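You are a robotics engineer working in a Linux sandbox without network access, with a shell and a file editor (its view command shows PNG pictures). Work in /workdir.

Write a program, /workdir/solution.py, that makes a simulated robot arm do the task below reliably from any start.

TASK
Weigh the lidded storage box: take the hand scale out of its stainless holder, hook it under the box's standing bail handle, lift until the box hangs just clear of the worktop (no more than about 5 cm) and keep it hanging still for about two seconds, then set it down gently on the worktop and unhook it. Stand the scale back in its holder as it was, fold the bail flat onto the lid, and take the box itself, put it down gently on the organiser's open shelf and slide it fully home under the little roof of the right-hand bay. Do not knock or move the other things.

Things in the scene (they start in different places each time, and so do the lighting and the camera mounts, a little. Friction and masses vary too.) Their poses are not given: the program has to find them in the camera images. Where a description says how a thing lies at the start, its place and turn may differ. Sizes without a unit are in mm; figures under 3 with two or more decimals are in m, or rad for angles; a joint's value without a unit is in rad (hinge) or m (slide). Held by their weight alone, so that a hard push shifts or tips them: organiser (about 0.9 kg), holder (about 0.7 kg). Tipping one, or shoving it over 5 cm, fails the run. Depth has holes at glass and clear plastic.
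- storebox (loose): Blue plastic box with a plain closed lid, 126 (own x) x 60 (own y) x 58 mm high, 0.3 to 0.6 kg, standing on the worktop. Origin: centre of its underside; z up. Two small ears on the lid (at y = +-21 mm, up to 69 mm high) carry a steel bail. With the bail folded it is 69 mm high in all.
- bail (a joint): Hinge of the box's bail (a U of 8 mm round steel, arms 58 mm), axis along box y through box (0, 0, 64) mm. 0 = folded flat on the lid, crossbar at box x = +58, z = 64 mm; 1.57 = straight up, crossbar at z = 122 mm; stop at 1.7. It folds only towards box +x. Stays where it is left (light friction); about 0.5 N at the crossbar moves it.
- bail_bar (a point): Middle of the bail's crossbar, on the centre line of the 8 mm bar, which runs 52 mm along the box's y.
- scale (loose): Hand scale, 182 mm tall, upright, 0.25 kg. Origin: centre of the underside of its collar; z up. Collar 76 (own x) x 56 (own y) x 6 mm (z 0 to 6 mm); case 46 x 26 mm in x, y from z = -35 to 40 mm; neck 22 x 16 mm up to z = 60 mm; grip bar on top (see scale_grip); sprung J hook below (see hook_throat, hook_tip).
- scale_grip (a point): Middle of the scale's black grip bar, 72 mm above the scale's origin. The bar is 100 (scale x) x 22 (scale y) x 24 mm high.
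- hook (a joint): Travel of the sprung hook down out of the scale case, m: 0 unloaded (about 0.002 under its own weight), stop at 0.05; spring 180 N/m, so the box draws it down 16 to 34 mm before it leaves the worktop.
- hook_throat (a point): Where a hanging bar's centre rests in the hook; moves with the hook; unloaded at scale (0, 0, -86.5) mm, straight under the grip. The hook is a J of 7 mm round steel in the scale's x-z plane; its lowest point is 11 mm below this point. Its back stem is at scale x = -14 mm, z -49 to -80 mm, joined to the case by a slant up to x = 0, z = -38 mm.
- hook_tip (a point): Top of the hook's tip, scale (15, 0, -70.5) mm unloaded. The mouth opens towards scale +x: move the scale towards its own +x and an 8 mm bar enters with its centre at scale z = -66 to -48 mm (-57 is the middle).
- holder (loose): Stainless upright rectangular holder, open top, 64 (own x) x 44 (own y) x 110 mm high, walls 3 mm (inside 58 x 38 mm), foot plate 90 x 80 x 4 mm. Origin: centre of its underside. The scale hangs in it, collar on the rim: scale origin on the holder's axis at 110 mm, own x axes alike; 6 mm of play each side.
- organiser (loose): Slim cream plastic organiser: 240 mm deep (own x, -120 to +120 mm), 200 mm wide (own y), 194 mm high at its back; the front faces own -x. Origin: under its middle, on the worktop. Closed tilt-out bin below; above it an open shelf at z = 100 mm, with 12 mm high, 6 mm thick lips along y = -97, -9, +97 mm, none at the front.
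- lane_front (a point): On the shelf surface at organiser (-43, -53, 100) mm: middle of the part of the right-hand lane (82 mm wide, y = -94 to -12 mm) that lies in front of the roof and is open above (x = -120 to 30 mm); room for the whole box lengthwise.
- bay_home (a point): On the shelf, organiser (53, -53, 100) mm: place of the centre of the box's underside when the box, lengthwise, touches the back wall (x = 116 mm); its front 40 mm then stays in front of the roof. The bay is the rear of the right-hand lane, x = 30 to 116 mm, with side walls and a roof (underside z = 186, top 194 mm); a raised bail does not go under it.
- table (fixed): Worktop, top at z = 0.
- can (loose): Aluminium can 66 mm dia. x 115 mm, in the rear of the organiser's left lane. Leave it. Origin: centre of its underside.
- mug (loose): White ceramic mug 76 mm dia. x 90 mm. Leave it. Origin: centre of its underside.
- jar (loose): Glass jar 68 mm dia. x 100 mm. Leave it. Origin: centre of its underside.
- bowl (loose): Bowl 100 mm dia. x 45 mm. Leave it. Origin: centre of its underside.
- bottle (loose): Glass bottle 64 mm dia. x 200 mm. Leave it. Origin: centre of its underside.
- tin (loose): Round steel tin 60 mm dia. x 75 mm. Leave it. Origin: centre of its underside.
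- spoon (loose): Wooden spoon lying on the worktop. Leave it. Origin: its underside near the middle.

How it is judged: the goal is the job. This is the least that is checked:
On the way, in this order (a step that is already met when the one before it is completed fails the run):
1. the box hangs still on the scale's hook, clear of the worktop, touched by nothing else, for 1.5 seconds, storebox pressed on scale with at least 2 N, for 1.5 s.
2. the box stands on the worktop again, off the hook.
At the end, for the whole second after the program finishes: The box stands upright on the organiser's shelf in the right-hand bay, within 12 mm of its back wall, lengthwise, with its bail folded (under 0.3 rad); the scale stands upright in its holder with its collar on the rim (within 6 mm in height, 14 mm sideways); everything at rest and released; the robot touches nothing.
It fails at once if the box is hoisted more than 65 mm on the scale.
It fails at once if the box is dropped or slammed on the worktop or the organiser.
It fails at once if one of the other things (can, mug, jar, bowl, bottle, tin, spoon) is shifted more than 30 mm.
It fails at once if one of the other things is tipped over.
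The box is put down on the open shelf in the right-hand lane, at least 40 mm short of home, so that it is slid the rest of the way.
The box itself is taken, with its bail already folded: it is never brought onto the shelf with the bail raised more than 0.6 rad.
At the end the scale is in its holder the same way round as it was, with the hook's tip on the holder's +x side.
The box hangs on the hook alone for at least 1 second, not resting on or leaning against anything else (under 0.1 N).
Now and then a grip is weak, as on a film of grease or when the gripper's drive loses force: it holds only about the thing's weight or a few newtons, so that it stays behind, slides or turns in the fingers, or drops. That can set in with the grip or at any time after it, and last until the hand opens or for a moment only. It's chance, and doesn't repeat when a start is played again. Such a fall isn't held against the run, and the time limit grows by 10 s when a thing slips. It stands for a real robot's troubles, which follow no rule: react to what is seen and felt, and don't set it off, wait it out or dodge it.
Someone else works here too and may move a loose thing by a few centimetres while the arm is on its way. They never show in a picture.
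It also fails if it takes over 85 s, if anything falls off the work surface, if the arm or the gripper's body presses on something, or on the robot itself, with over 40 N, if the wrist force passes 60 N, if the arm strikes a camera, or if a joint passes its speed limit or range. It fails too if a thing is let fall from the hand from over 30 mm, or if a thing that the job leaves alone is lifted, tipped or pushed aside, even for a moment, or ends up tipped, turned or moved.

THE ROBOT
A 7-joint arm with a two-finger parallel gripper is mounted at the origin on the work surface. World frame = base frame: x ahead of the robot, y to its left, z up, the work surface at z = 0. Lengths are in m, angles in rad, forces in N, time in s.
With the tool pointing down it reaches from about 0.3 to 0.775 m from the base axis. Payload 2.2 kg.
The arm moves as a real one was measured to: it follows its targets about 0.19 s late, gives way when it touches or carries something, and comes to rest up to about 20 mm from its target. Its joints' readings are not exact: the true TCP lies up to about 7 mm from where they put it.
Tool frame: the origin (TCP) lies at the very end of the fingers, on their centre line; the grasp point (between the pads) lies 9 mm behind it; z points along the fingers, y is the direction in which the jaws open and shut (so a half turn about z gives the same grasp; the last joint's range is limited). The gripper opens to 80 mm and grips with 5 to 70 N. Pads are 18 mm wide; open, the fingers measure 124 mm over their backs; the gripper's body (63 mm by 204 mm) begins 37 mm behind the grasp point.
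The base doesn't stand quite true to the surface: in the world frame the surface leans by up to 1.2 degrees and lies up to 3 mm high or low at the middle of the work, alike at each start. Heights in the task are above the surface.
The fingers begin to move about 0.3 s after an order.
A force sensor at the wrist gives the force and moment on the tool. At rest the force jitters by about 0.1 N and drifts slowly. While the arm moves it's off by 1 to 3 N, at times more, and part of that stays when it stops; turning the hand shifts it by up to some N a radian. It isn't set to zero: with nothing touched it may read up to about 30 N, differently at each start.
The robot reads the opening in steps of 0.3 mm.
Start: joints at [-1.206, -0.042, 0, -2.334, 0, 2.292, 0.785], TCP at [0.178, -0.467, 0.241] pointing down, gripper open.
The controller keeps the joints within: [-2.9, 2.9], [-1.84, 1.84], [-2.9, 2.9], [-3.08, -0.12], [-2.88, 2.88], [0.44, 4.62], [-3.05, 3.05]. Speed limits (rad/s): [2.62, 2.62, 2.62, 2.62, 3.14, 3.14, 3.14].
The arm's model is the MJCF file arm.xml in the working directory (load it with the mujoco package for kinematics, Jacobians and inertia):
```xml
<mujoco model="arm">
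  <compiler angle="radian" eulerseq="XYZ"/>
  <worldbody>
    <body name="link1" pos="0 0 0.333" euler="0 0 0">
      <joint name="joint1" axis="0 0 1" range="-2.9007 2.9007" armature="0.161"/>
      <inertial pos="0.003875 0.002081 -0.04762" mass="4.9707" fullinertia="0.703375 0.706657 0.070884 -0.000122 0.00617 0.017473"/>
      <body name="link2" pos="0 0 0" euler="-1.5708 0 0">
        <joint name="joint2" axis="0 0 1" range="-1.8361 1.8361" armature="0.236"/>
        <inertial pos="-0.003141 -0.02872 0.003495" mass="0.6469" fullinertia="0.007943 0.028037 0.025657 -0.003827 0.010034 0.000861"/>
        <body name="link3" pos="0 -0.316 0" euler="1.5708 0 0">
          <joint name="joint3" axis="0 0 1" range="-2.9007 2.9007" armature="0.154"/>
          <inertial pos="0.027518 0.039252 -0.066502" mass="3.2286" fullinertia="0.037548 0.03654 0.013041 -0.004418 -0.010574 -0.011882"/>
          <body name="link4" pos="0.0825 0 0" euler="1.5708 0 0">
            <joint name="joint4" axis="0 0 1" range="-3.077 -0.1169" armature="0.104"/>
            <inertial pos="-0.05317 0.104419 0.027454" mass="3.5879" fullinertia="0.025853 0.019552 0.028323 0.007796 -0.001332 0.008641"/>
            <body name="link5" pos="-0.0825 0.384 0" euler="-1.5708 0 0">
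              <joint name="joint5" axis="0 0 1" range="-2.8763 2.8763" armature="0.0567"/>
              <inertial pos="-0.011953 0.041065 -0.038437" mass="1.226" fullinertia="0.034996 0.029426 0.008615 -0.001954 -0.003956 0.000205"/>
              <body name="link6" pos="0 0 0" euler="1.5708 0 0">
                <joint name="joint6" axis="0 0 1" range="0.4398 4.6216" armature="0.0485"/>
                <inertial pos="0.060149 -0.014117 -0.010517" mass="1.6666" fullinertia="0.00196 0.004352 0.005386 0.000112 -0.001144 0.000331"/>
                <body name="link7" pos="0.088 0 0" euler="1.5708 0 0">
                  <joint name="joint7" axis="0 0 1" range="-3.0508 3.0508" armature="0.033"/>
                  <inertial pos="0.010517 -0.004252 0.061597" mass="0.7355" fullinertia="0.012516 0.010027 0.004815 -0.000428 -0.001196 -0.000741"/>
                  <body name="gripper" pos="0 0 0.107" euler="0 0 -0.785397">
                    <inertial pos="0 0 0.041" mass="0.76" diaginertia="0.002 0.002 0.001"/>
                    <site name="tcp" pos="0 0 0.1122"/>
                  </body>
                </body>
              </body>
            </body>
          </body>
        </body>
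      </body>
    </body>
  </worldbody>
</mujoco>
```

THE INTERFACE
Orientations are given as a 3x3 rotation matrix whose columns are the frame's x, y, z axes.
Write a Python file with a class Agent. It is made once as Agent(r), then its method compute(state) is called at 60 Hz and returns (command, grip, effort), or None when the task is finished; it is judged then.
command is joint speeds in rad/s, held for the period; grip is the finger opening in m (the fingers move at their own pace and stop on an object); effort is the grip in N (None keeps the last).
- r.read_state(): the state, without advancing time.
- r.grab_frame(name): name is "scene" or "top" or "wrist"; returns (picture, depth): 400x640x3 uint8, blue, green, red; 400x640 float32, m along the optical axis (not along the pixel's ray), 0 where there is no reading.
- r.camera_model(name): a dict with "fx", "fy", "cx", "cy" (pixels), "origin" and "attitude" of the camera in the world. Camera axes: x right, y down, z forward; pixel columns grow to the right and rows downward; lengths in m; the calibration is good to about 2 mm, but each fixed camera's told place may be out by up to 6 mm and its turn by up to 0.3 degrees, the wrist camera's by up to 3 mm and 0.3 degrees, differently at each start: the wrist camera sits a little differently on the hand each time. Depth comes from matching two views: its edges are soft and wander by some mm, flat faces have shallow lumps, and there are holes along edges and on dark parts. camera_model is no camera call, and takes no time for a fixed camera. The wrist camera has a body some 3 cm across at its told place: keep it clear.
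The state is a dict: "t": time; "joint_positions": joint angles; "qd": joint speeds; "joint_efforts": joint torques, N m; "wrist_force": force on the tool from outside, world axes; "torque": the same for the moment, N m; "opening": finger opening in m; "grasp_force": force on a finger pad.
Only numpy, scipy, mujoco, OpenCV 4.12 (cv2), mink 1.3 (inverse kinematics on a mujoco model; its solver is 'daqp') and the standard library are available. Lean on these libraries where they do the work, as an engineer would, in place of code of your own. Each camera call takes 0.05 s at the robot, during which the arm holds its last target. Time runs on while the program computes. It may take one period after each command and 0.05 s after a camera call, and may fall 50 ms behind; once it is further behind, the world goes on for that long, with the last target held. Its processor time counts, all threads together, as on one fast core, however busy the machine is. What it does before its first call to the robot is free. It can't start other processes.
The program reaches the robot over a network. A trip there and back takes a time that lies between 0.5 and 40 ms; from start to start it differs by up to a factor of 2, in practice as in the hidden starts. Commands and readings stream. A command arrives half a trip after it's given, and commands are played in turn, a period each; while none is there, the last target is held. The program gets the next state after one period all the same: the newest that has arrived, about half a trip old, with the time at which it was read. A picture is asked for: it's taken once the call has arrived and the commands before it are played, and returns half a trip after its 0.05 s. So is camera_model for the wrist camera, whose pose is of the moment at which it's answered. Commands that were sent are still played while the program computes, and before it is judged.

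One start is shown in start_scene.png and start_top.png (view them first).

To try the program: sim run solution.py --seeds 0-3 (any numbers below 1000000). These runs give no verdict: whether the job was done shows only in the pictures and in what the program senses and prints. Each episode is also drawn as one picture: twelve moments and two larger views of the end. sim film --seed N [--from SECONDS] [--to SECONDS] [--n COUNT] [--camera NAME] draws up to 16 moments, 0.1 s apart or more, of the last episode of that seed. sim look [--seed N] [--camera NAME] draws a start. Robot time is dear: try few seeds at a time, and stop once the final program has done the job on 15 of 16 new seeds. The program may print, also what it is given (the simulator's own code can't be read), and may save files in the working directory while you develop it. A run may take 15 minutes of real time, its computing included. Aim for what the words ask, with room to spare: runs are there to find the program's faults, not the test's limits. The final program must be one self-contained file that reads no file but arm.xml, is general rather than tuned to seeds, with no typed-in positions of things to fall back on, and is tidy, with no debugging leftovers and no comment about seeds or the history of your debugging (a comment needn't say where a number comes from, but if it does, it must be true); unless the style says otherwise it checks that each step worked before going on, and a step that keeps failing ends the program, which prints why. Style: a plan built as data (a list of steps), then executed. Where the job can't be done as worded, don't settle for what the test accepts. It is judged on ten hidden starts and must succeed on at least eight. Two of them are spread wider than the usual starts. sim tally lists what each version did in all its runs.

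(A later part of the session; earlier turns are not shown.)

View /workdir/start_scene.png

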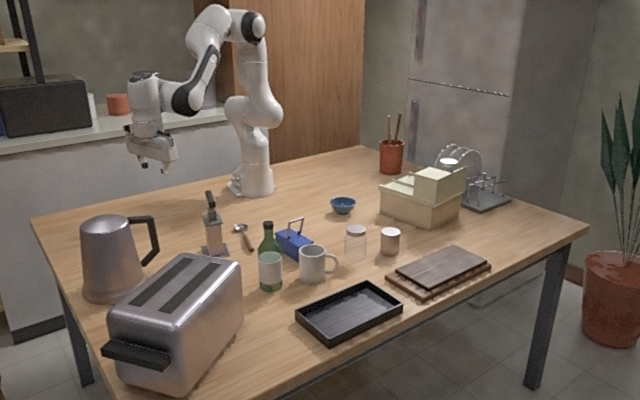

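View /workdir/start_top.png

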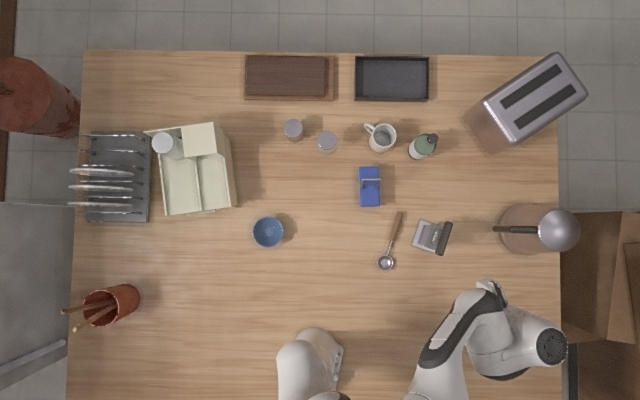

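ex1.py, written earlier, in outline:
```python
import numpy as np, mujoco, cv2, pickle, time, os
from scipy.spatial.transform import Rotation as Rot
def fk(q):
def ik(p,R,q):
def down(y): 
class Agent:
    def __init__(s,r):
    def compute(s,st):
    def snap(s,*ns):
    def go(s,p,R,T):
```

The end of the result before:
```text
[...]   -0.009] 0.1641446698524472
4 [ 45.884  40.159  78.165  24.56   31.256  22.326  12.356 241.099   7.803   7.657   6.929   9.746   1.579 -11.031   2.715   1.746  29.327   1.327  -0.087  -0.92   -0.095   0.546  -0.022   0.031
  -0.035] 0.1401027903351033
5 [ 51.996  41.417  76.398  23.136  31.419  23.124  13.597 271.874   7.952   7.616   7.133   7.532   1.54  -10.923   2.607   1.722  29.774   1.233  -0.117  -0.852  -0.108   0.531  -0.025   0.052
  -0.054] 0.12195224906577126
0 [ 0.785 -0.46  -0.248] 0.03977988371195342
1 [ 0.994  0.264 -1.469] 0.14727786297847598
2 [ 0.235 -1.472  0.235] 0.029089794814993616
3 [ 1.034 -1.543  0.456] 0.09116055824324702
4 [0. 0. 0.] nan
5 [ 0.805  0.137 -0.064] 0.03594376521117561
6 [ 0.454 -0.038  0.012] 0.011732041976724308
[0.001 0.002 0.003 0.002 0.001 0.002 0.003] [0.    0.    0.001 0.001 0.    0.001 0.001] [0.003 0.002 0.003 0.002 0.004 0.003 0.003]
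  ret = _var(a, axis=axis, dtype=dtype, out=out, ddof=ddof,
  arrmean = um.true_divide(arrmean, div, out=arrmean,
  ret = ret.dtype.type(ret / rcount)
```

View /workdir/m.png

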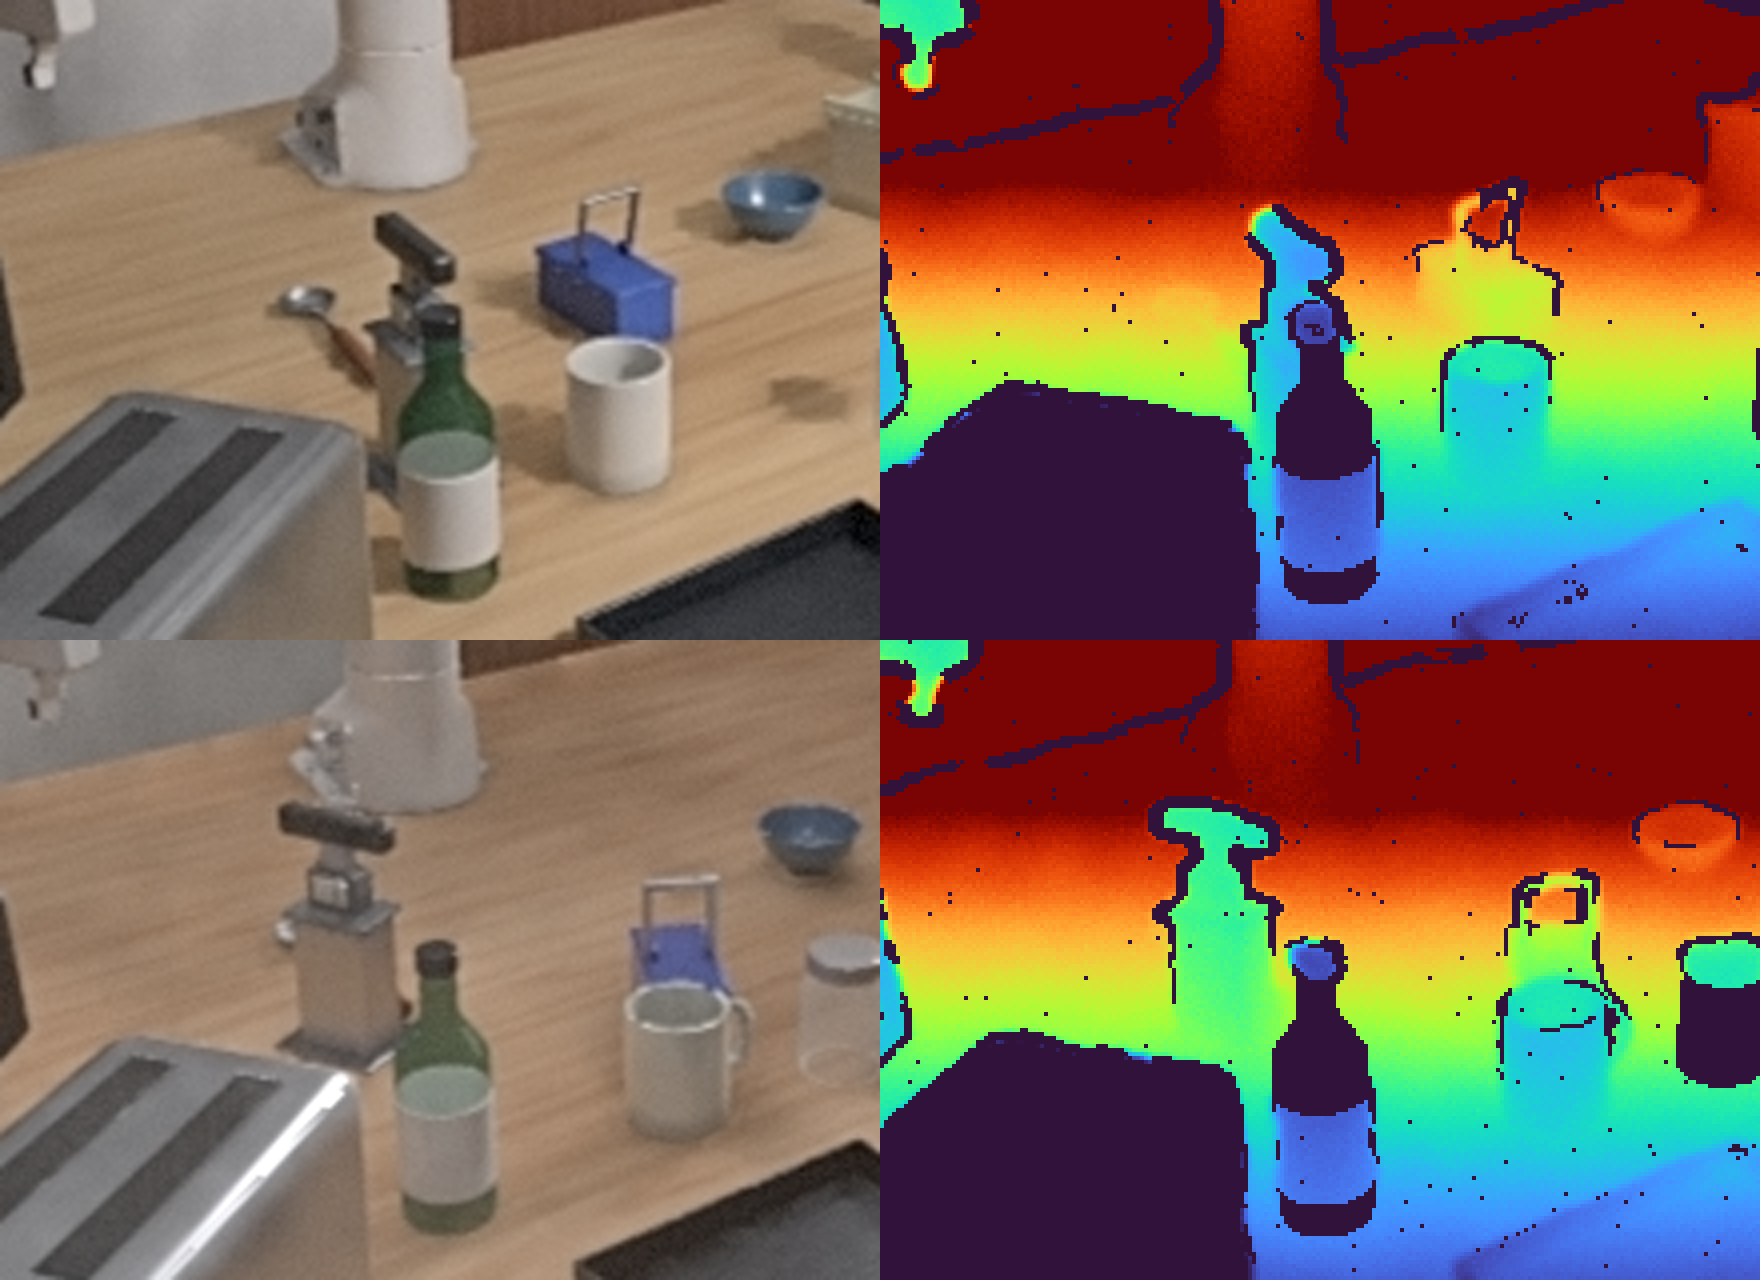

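```bash
cd /workdir; cat > an3.py <<'E'
import pickle,numpy as np,cv2
from ex1 import *
from scipy.signal import lfilter
np.set_printoptions(precision=2,suppress=True,linewidth=220)
for k in (0,1):
    log,fr=pickle.load(open(f'd/ex1_{k}.pkl','rb'))
    t=np.array([s['t'] for s,_ in log]);q=np.array([s['joint_positions'] for s,_ in log]);qd=np.array([s['qd'] for s,_ in log]);tau=np.array([s['joint_efforts'] for s,_ in log]);qt=np.array([a for _,a in log])
    G=[];Js=[]
    for a,b in zip(q,qd):
        d.qpos[:]=a;d.qvel[:]=b;mujoco.mj_forward(m,d);G.append(d.qfrc_bias.copy());Js.append(fk(a)[2]);
    G=np.array(G);Js=np.array(Js)
    y=tau-G;out=[]
    for off in (0,.056,.112,.22):
     J2=Js.copy()
     for i in range(len(q)):
        z=fk(q[i])[1][:,2]; J2[i,:3]+=np.cross(Js[i,3:].T,-off*z).T
     for sh in range(0,9):
      for al in (0,.5,.7,.8,.85):
        f=lfilter([1-al],[1,-al],qt-qt[0],axis=0)+qt[0]
        e=np.roll(f,sh,0)-q
        A=[]
        for v in (e,-qd):
            for j in range(7): A.append(v*np.eye(7)[j])
            for sl in (slice(0,3),slice(3,6)): A.append(np.einsum('nij,nik,nk->nj',J2[:,sl],J2[:,sl],v))
        for j in range(7): A.append(e*0+np.eye(7)[j])
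        for j in range(7): A.append(G*np.eye(7)[j])
        A=np.array(A)[:,10:].reshape(len(A),-1).T
        x,*_=np.linalg.lstsq(A,y[10:].ravel(),rcond=None);out.append((np.std(A@x-y[10:].ravel()),off,sh,al,x))
    for o in sorted(out,key=lambda a:a[0])[:4]: print(*o)
E
python3 an3.py
```

```text
0.09538795918422151 0.112 6 0 [ 43.    29.94  54.15  24.31  36.72  25.35  11.95 362.12  12.45   5.89   6.27   8.54   5.75   2.53   2.19   1.24  34.56   1.79  -0.14  -0.12  -0.14  -0.85   0.2    1.02  -0.09  -0.89   0.02  -0.03   0.05  -0.35  -0.42
   3.44]
0.09616177494971985 0.112 5 0.5 [ 42.7   29.95  54.17  24.21  36.84  25.31  11.93 357.92  12.33   5.88   6.24   8.62   5.7    2.5    2.17   1.24  33.98   1.77  -0.14  -0.13  -0.14  -0.9    0.2    1.06  -0.09  -0.88   0.02  -0.03   0.06  -0.36  -0.44
   2.85]
0.09682828423230544 0.112 4 0.7 [ 42.3   30.59  54.52  24.44  36.88  25.35  11.89 357.04  12.33   5.61   6.2    8.42   5.61   2.22   2.03   1.16  31.89   1.7   -0.14  -0.12  -0.14  -0.86   0.2    1.11  -0.08  -0.87   0.02  -0.03   0.06  -0.35  -0.46
   2.54]
0.09924986641571307 0.112 3 0.8 [ 41.28  31.87  55.15  24.92  37.02  25.34  11.84 351.5   12.24   5.07   6.07   8.     5.4    1.63   1.74   1.02  27.45   1.55  -0.12  -0.09  -0.13  -0.79   0.2    1.26  -0.08  -0.83   0.02  -0.03   0.05  -0.35  -0.52
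   1.42]
0.05744946997665202 0.112 6 0 [ 35.59  27.69  43.82  26.09  35.44  25.36  10.88 365.5   12.8    4.57   5.83   2.9    4.26  -4.52   2.21   1.15  36.41   1.78  -0.13   0.35  -0.15   0.45   0.19   2.7   -0.08  -0.24   0.04   0.13  -0.01  -0.34  -1.14
 -16.88]
0.0588582795375137 0.112 5 0.5 [ 34.97  27.91  43.41  26.21  35.58  25.33  10.78 361.57  12.71   4.54   5.81   3.28   4.22  -4.68   2.19   1.14  35.79   1.76  -0.13   0.31  -0.15   0.42   0.2    2.86  -0.07  -0.36   0.04   0.13  -0.    -0.37  -1.2
 -20.39]
0.060332737178239115 0.112 4 0.7 [ 33.48  28.3   40.71  26.26  35.77  25.54  10.8  363.2   12.64   4.2    5.77   3.21   4.13  -4.72   2.07   1.07  33.89   1.68  -0.12   0.35  -0.15   0.47   0.22   2.72  -0.07  -0.5    0.04   0.13  -0.01  -0.39  -1.14
 -21.04]
0.06404074837919761 0.112 6 0.5 [ 34.81  27.43  38.42  25.25  35.12  26.26  11.54 402.5   13.06   3.58   5.89  -0.55   4.2   -3.26   1.94   1.04  35.03   1.6   -0.15   0.84  -0.17   0.8    0.12   1.12  -0.08   0.44   0.05   0.07  -0.02  -0.23  -0.46
   5.05]
```

```bash
cd /workdir; cat > an4.py <<'E'
import pickle,numpy as np,cv2
from ex1 import *
np.set_printoptions(precision=4,suppress=True,linewidth=220)
def cloud(dp,c):
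    v,u=np.mgrid[:400,:640]
    return np.dstack([(u-c['cx'])/c['fx']*dp,(v-c['cy'])/c['fy']*dp,dp])@np.array(c['attitude']).T+c['origin']
def col(a,lo,hi,ok): return cv2.applyColorMap(np.uint8(np.clip((a-lo)/(hi-lo),0,1)*255),cv2.COLORMAP_TURBO)*ok[...,None]
o=[];o2=[]
for k in (0,1):
    log,fr=pickle.load(open(f'd/ex1_{k}.pkl','rb'))
    for i,(n,im,dp,c,st) in enumerate(fr):
        P=cloud(dp,c);m_=(dp>0)&(abs(P[...,2])<.025)&(P[...,0]>.15)&(P[...,0]<.8)&(abs(P[...,1])<.6);Q=P[m_]
        for th in (.01,.005,.003,.003):
            x=np.linalg.lstsq(np.c_[Q[:,0]-.5,Q[:,1],np.ones(len(Q))],Q[:,2],rcond=None)[0];Q=P[m_];r=Q[:,2]-np.c_[Q[:,0]-.5,Q[:,1],np.ones(len(Q))]@x;Q=Q[abs(r)<th]
        print(n,x,np.std(r[abs(r)<.003]))
        H=P[...,2]-(P[...,0]-.5)*x[0]-P[...,1]*x[1]-x[2]
        if i==0: o.append(cv2.resize(col(H,-.02,.23,dp>0)[80:300,100:560],None,fx=2,fy=2,interpolation=0))
        if i==4: o.append(cv2.resize(col(H,.184,.204,dp>0)[90:310,100:560],None,fx=2,fy=2,interpolation=0))
        if i==9: o.append(cv2.resize(col(H,.053,.063,dp>0)[10:230,100:560],None,fx=2,fy=2,interpolation=0))
        if i in(4,):
            p,R,_=fk(st['joint_positions']);T=((P-p)@R)[(dp>0)&(dp<.135)]*1000
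            a=np.zeros((440,920,3),np.uint8)
            for (A,B,o0,sel) in ((1,2,360,T[:,0]<14),(0,2,780,(abs(T[:,1])<52)&(T[:,0]<14))):
                u=np.int32(T[sel,A]*5+o0);v=np.int32(T[sel,B]*5+350);kk=(u>=0)&(u<920)&(v>=0)&(v<440);a[v[kk],u[kk]]=255
            for u in (160,560,825): a[:,u,2]=255
            a[350,:,2]=255
            o.append(a)
cv2.imwrite('m.png',np.hstack([np.vstack(o[:4]),np.vstack(o[4:])]))
E
python3 an4.py
```

View /workdir/m.png

```text
top [ 0.0043  0.0115 -0.0015] 0.0016114177862057743
scene [0.0063 0.0086 0.0019] 0.0015992893921767005
wrist [ 0.0062 -0.0107 -0.0028] 0.0007606934034010961
wrist [ 0.0156 -0.0087  0.0008] 0.0008405738858040921
wrist [ 0.0165 -0.0083  0.0002] 0.0007629360399662747
wrist [ 0.0163 -0.0088  0.0001] 0.000804677430014749
wrist [ 0.02   -0.0004  0.0068] 0.0008222685079486728
scene [0.0062 0.0075 0.0014] 0.0015855405604231513
top [ 0.0044  0.0118 -0.0015] 0.00161145190233301
wrist [0.0205 0.001  0.0061] 0.0006979772167395354
wrist [ 0.0202 -0.0005  0.0065] 0.0007960652468065322
wrist [ 0.0202 -0.0018  0.0064] 0.0007948763451766012
wrist [0.0234 0.0111 0.0047] 0.0008376641055709882
scene [0.0075 0.0083 0.0016] 0.001584397895255661
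top [ 0.0046  0.0116 -0.0015] 0.0016111685241826372
top [0.0055 0.008  0.0041] 0.0016046607278334024
scene [0.0019 0.0101 0.0138] 0.0016075873869251828
wrist [ 0.0091 -0.01   -0.0017] 0.0007673665692447533
wrist [ 0.0139 -0.0057  0.0022] 0.0008417900486837751
wrist [ 0.0152 -0.005   0.002 ] 0.0007603822527744025
wrist [ 0.0147 -0.0055  0.0019] 0.0008082952185579107
wrist [0.0208 0.0005 0.0041] 0.0008073548833173701
scene [0.001  0.0091 0.0134] 0.001598205301550486
top [0.0056 0.0081 0.0041] 0.001605004195899787
wrist [0.0213 0.0016 0.0037] 0.0007011153848380808
wrist [0.021  0.0005 0.0039] 0.0007873433217432089
wrist [ 0.0174 -0.0033  0.0037] 0.0007920158924134618
wrist [0.0236 0.0142 0.0033] 0.0008237338341637318
scene [0.0018 0.0116 0.0141] 0.001588471016216079
top [0.0054 0.0082 0.0041] 0.0015975627404958327
```

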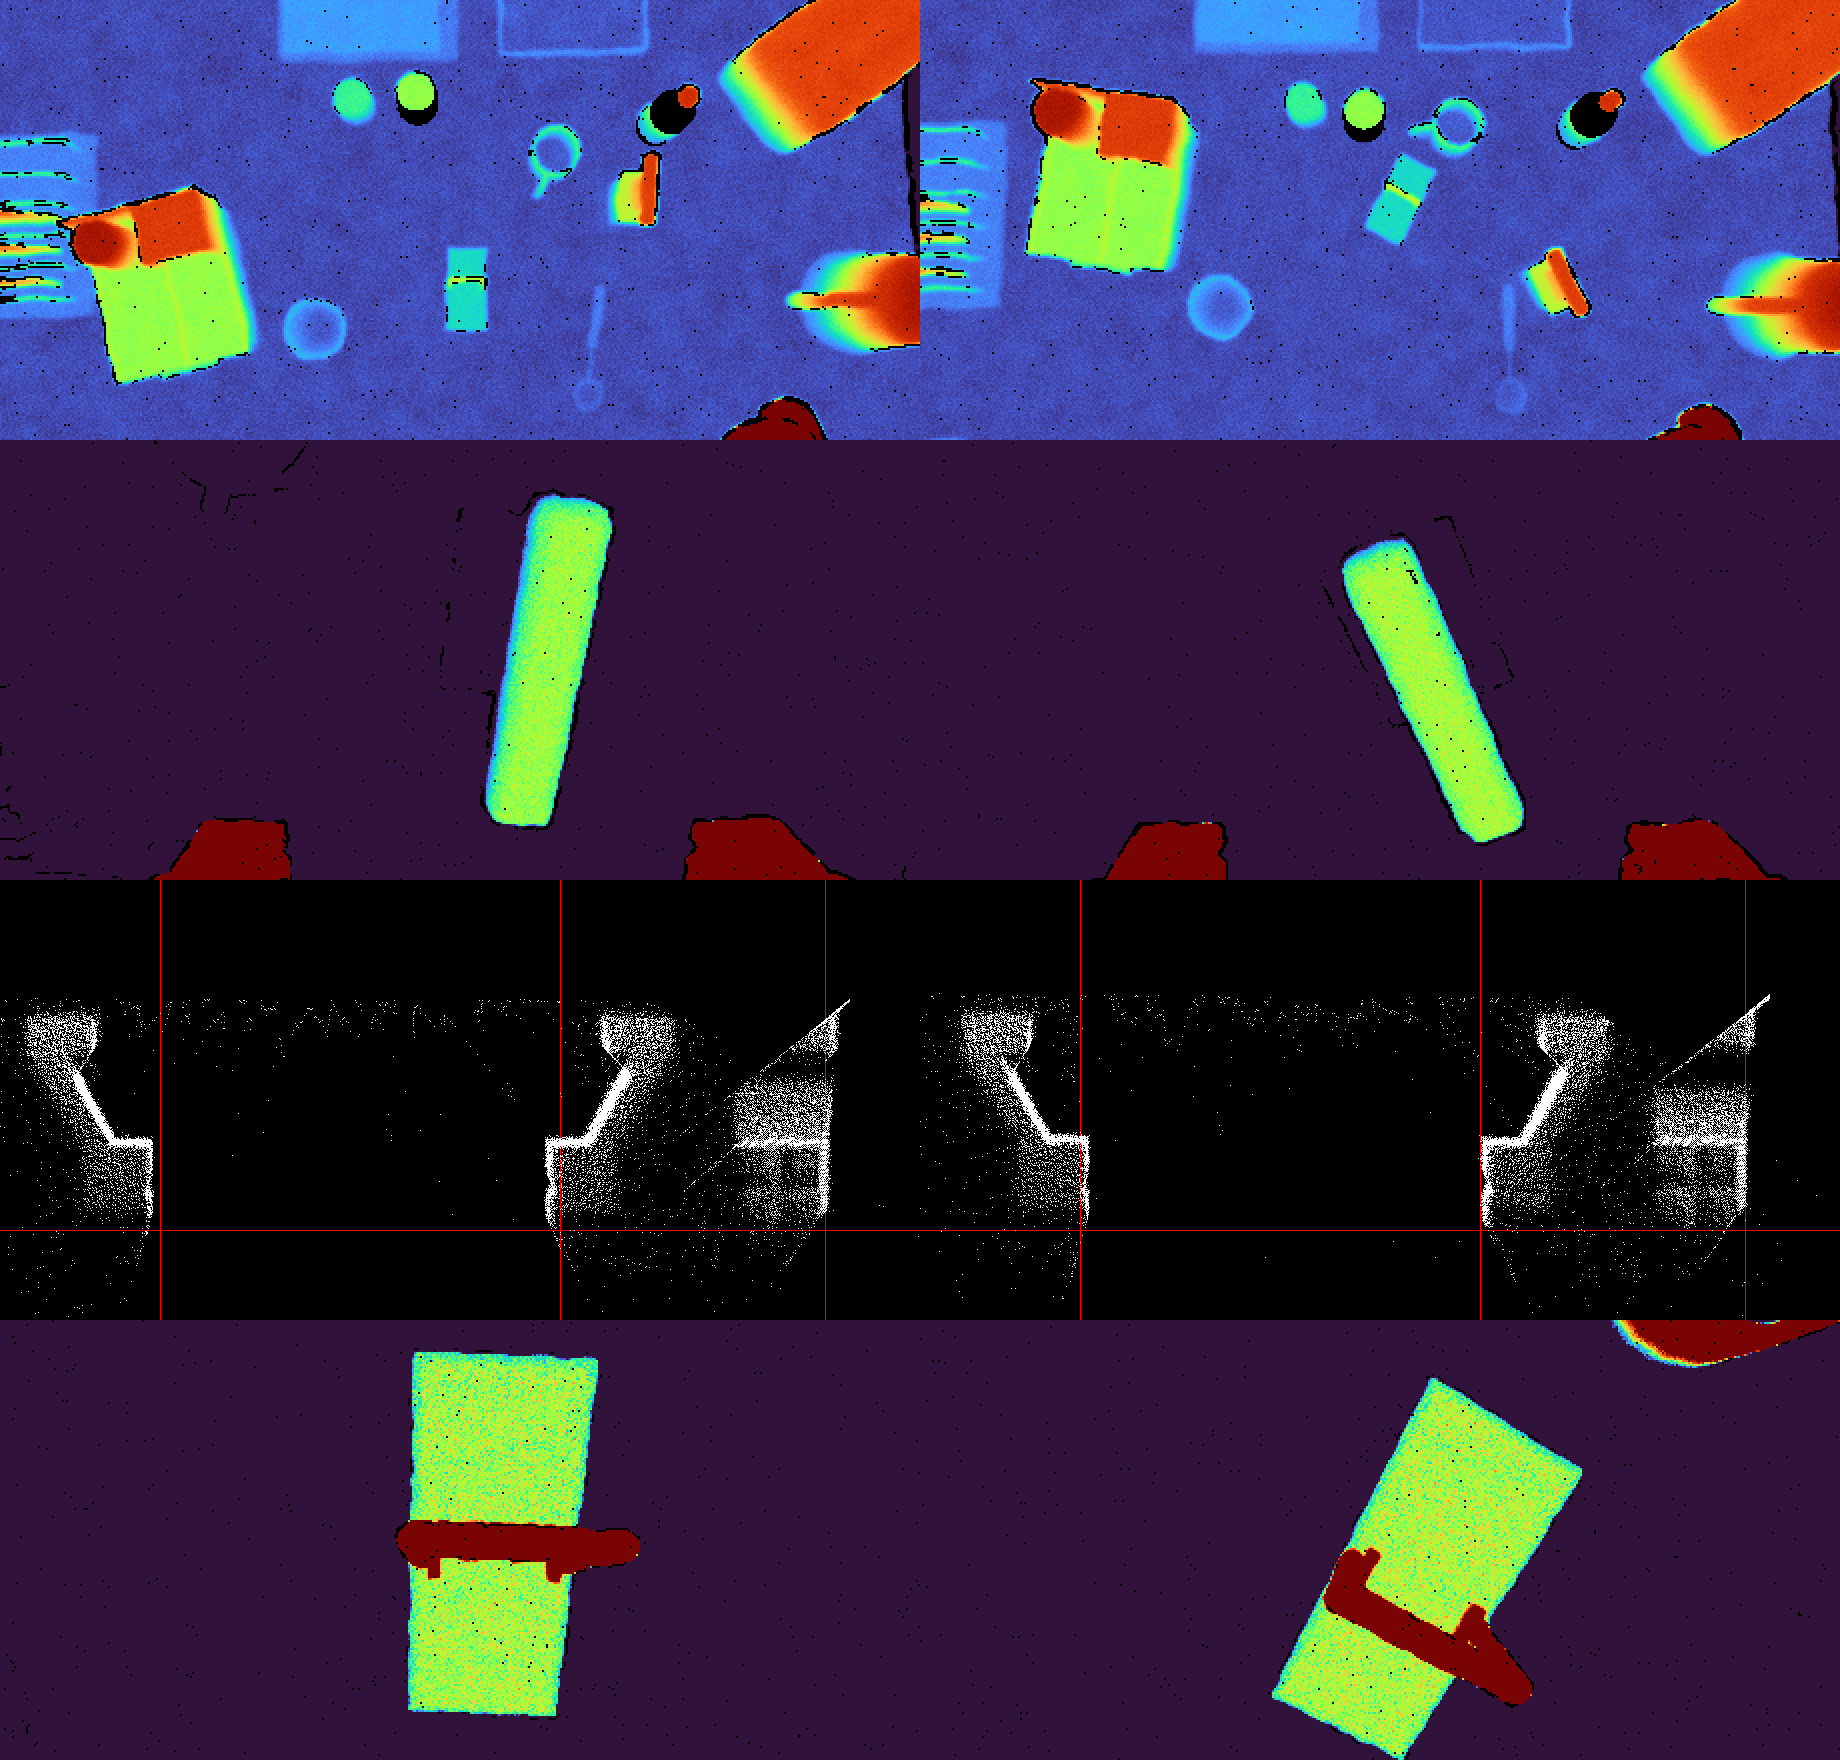

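```bash
cd /workdir; cat > locsim.py <<'E'
import numpy as np, mujoco, collections
class Loc:
    def __init__(s,delay=5,fr=1.,ks=1.,mass=0):
        s.m=m=mujoco.MjModel.from_xml_path('arm.xml'); m.opt.timestep=1/960; m.opt.gravity[:]=0
        m.dof_frictionloss[:]=np.array([.5,1.,.5,1.,.75,.8,.45])*fr; m.dof_solimp[:,:2]=.999;m.dof_solref[:,0]=.004
        s.d=mujoco.MjData(m); s.d.qpos[:]=[-1.206,-.042,0,-2.334,0,2.292,.785]; s.qt=s.d.qpos.copy(); s.buf=collections.deque([s.qt.copy()]*delay); s.ks=ks; s.mass=mass
        mujoco.mj_forward(m,s.d)
    def state(s): return dict(t=s.d.time,joint_positions=s.d.qpos.copy(),qd=s.d.qvel.copy(),wrist_force=np.zeros(3),torque=np.zeros(3),opening=.08,grasp_force=0.)
    read_state=state
    def step(s,v):
        s.qt=s.qt+v/60; s.buf.append(s.qt.copy()); qt=s.buf.popleft(); m,d=s.m,s.d
        for i in range(16):
            J=np.zeros((6,7)); mujoco.mj_jac(m,d,J[:3],J[3:],d.xpos[-1],m.nbody-1)
            K=np.diag([40,30,50,25,35,25,10.])+J.T@np.diag([400]*3+[15]*3)@J; D=np.diag([4,6,5,5,3,2,1.])+J.T@np.diag([37]*3+[2]*3)@J
            d.qfrc_applied[:]=s.ks*K@(qt-d.qpos)-D@d.qvel+d.qfrc_bias+np.array([0,.4,0,-.3,0,0,0])+J[2]*-9.8*s.mass
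            mujoco.mj_step(m,d)
E
cat > an5.py <<'E'
import pickle,numpy as np
from locsim import Loc
from ex1 import fk
np.set_printoptions(precision=1,suppress=True,linewidth=220)
for k in (0,1):
  log,fr=pickle.load(open(f'd/ex1_{k}.pkl','rb'))
  for dl in (3,4,5,6,7):
    L=Loc(dl);E=[];P=[]
    for st,qt in log:
        E.append(L.d.qpos-st['joint_positions']);P.append(fk(L.d.qpos)[0]-fk(st['joint_positions'])[0]);L.step((qt-L.qt)*60)
    print(dl,np.sqrt(np.mean(np.square(E),0))*1e3,np.sqrt(np.mean(np.square(P),0))*1e3)
E
python3 an5.py
cat > tune.py <<'E'
import numpy as np,mujoco,collections,itertools
from locsim import Loc
from ex1 import fk,ik,down,m,d
from scipy.spatial.transform import Rotation as Rot
np.set_printoptions(precision=1,suppress=True,linewidth=220)
W=[([.5,-.3,.3],0,2),([.52,-.3,.18],.3,1.1),([.52,-.3,.31],.3,1.1),([.4,0,.3],-.3,1.5),([.4,0,.24],-.3,.8),([.44,0,.24],-.3,1.),([.44,0,.32],-.3,2),([.443,.004,.32],-.3,.4),([.45,.35,.2],0,1.6),([.55,.35,.2],0,2)]
q=np.array([-1.206,-.042,0,-2.334,0,2.292,.785]);Q=[q]*3;ends=[]
p0,R0,_=fk(q)
for p,y,T in W:
    p=np.array(p);w=Rot.from_matrix(down(y)@R0.T).as_rotvec();n=int(T*60)
    for i in range(n):
        u=(i+1)/n;s=10*u**3-15*u**4+6*u**5;q=ik(p0+(p-p0)*s,Rot.from_rotvec(w*s).as_matrix()@R0,q);Q.append(q)
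    ends.append(len(Q));Q+=[q]*50;p0,R0=p,down(y)
Q=np.array(Q);V=np.gradient(Q,axis=0)*60;A=np.gradient(V,axis=0)*60
Ks=[];Ds=[];Ms=[]
for q in Q:
    fk(q);J=np.zeros((6,7)); mujoco.mj_jac(m,d,J[:3],J[3:],d.xpos[-1],m.nbody-1);mujoco.mj_forward(m,d)
    Ks.append(np.diag([40,30,50,25,35,25,10.])+J.T@np.diag([400]*3+[15]*3)@J); Ds.append(np.diag([4,6,5,5,3,2,1.])+J.T@np.diag([37]*3+[2]*3)@J)
    M=np.zeros((7,7))
    for j in range(7): mujoco.mj_mulM(m,d,M[j],np.eye(7)[j])
    Ms.append(M)
F=np.array([.5,1.,.5,1.,.75,.8,.45])
def run(kp,ki,ff,fe,es,**kw):
    L=Loc(**kw);I=np.zeros(7);E=[];Rr=[];fr=np.zeros(7)
    for i in range(len(Q)):
        e=Q[max(i-6,0)]-L.d.qpos
        I+=ki*Ks[i]@e/60
        want=np.clip(ff*np.tanh(V[i]/.01)+fe*np.tanh(e/es),-1,1)
        fr+=.4*(want-fr)
        qt=Q[i]+kp*e+np.linalg.solve(Ks[i],Ds[i]@V[i]+Ms[i]@A[i]+F*fr+I)
        a,B,_=fk(Q[max(i-6,0)]);b,C,_=fk(L.d.qpos);E.append(np.linalg.norm(a-b));Rr.append(Rot.from_matrix(B@C.T).magnitude())
        L.step((qt-L.qt)*60)
    E=np.array(E)*1e3;Rr=np.array(Rr)*1e3;e=np.array(ends)
    return np.array([E.mean(),E.max(),E[e+10].mean(),E[e+25].mean(),E[e+45].mean(),E[e+45].max(),Rr.mean(),Rr[e+25].mean()])
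for par in [(0,0,0,0,1),(0,2,0,0,1),(.5,3,0,0,1),(.5,3,.8,0,1),(.5,3,.8,.3,.003),(.5,2,.8,.5,.004),(.3,2,.8,.6,.003),(.8,4,.8,0,1),(.8,2,.8,.4,.006),(.3,1.5,.7,.7,.005)]:
    print(par,run(*par),run(*par,delay=7,fr=.7,mass=.4),run(*par,delay=4,fr=1.3))
E
python3 tune.py
```

```text
3 [10.2 12.8  3.6 13.   1.7  6.8 20.9] [4.2 4.9 2.6]
4 [ 7.8 10.   3.5 10.1  1.6  4.8 13.9] [3.1 3.6 1.9]
5 [5.6 7.7 3.4 7.5 1.6 2.9 7.3] [2.2 2.4 1.2]
6 [3.9 6.1 3.3 5.8 1.5 1.5 4.5] [1.6 1.5 0.8]
7 [3.3 6.  3.4 5.8 1.5 2.4 9.5] [1.7 1.7 1.1]
3 [ 9.9  8.9  0.9  5.7  0.5  5.5 21.2] [2.7 4.7 2.7]
4 [ 7.3  8.2  1.1  5.8  0.5  3.9 14. ] [2.2 3.5 2. ]
5 [4.8 7.7 1.3 6.  0.5 2.5 7.3] [1.9 2.3 1.5]
6 [2.6 7.5 1.5 6.2 0.5 1.6 4.7] [1.8 1.6 1.1]
7 [ 2.1  7.5  1.8  6.5  0.5  2.1 10.2] [1.9 1.9 1.3]
(0, 0, 0, 0, 1) [ 5.7  8.7  6.2  6.1  6.1  8.6 22.2 24.1] [10.8 19.3 10.1 10.1 10.1 12.7 20.7 19.5] [ 7.2 11.5  8.1  8.   8.  11.4 28.3 31.3]
(0, 2, 0, 0, 1) [2.3 9.1 1.8 1.3 1.1 3.  7.9 3.5] [ 4.5 11.7  4.5  4.3  3.3  5.6  9.   7. ] [ 3.1 10.9  3.2  1.8  1.3  3.3  9.8  4.2]
(0.5, 3, 0, 0, 1) [1.6 6.7 1.3 0.9 0.5 1.3 5.5 2.9] [3.  8.5 3.1 2.6 1.6 4.1 5.9 4.6] [2.1 7.5 1.8 1.  0.7 2.5 7.1 3.7]
(0.5, 3, 0.8, 0, 1) [1.1 4.2 1.2 1.  0.7 1.2 3.5 3.3] [2.1 6.2 2.5 1.8 0.9 1.5 4.8 4.6] [2.2 7.6 2.3 1.8 1.3 2.6 6.7 6.4]
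(0.5, 3, 0.8, 0.3, 0.003) [1.3 3.5 1.1 1.1 0.9 1.5 3.3 3.1] [1.9 6.  2.2 1.3 0.8 1.6 4.3 3.1] [1.7 6.4 1.6 1.4 1.  1.9 4.9 4.8]
(0.5, 2, 0.8, 0.5, 0.004) [1.2 2.9 1.1 1.  0.9 1.5 3.3 3.1] [1.9 6.  1.8 1.4 0.9 1.8 4.2 2.5] [1.7 5.8 1.6 1.5 1.2 2.  5.  5. ]
(0.3, 2, 0.8, 0.6, 0.003) [1.2 2.9 1.  1.  0.9 1.7 3.7 3.4] [2.1 6.2 2.1 1.2 0.9 1.6 4.6 2.5] [1.9 6.  1.8 1.6 1.2 2.1 4.9 4.5]
(0.8, 4, 0.8, 0, 1) [1.  4.  0.9 0.8 0.6 1.1 3.3 3.2] [1.9 5.9 2.  1.4 0.8 1.5 4.1 4.3] [1.7 6.8 1.5 1.2 0.8 1.7 5.4 4.8]
(0.8, 2, 0.8, 0.4, 0.006) [1.2 2.9 1.1 1.  0.9 1.3 3.8 3.9] [1.9 5.9 1.8 1.4 1.  2.3 4.6 3.3] [1.7 4.7 1.6 1.4 1.3 2.2 5.1 5.2]
(0.3, 1.5, 0.7, 0.7, 0.005) [1.3 3.  1.2 1.1 1.  1.2 3.7 3.4] [2.2 6.4 2.1 1.3 1.  2.  4.7 3.1] [2.  5.6 2.  1.8 1.4 2.1 5.6 5.4]
```

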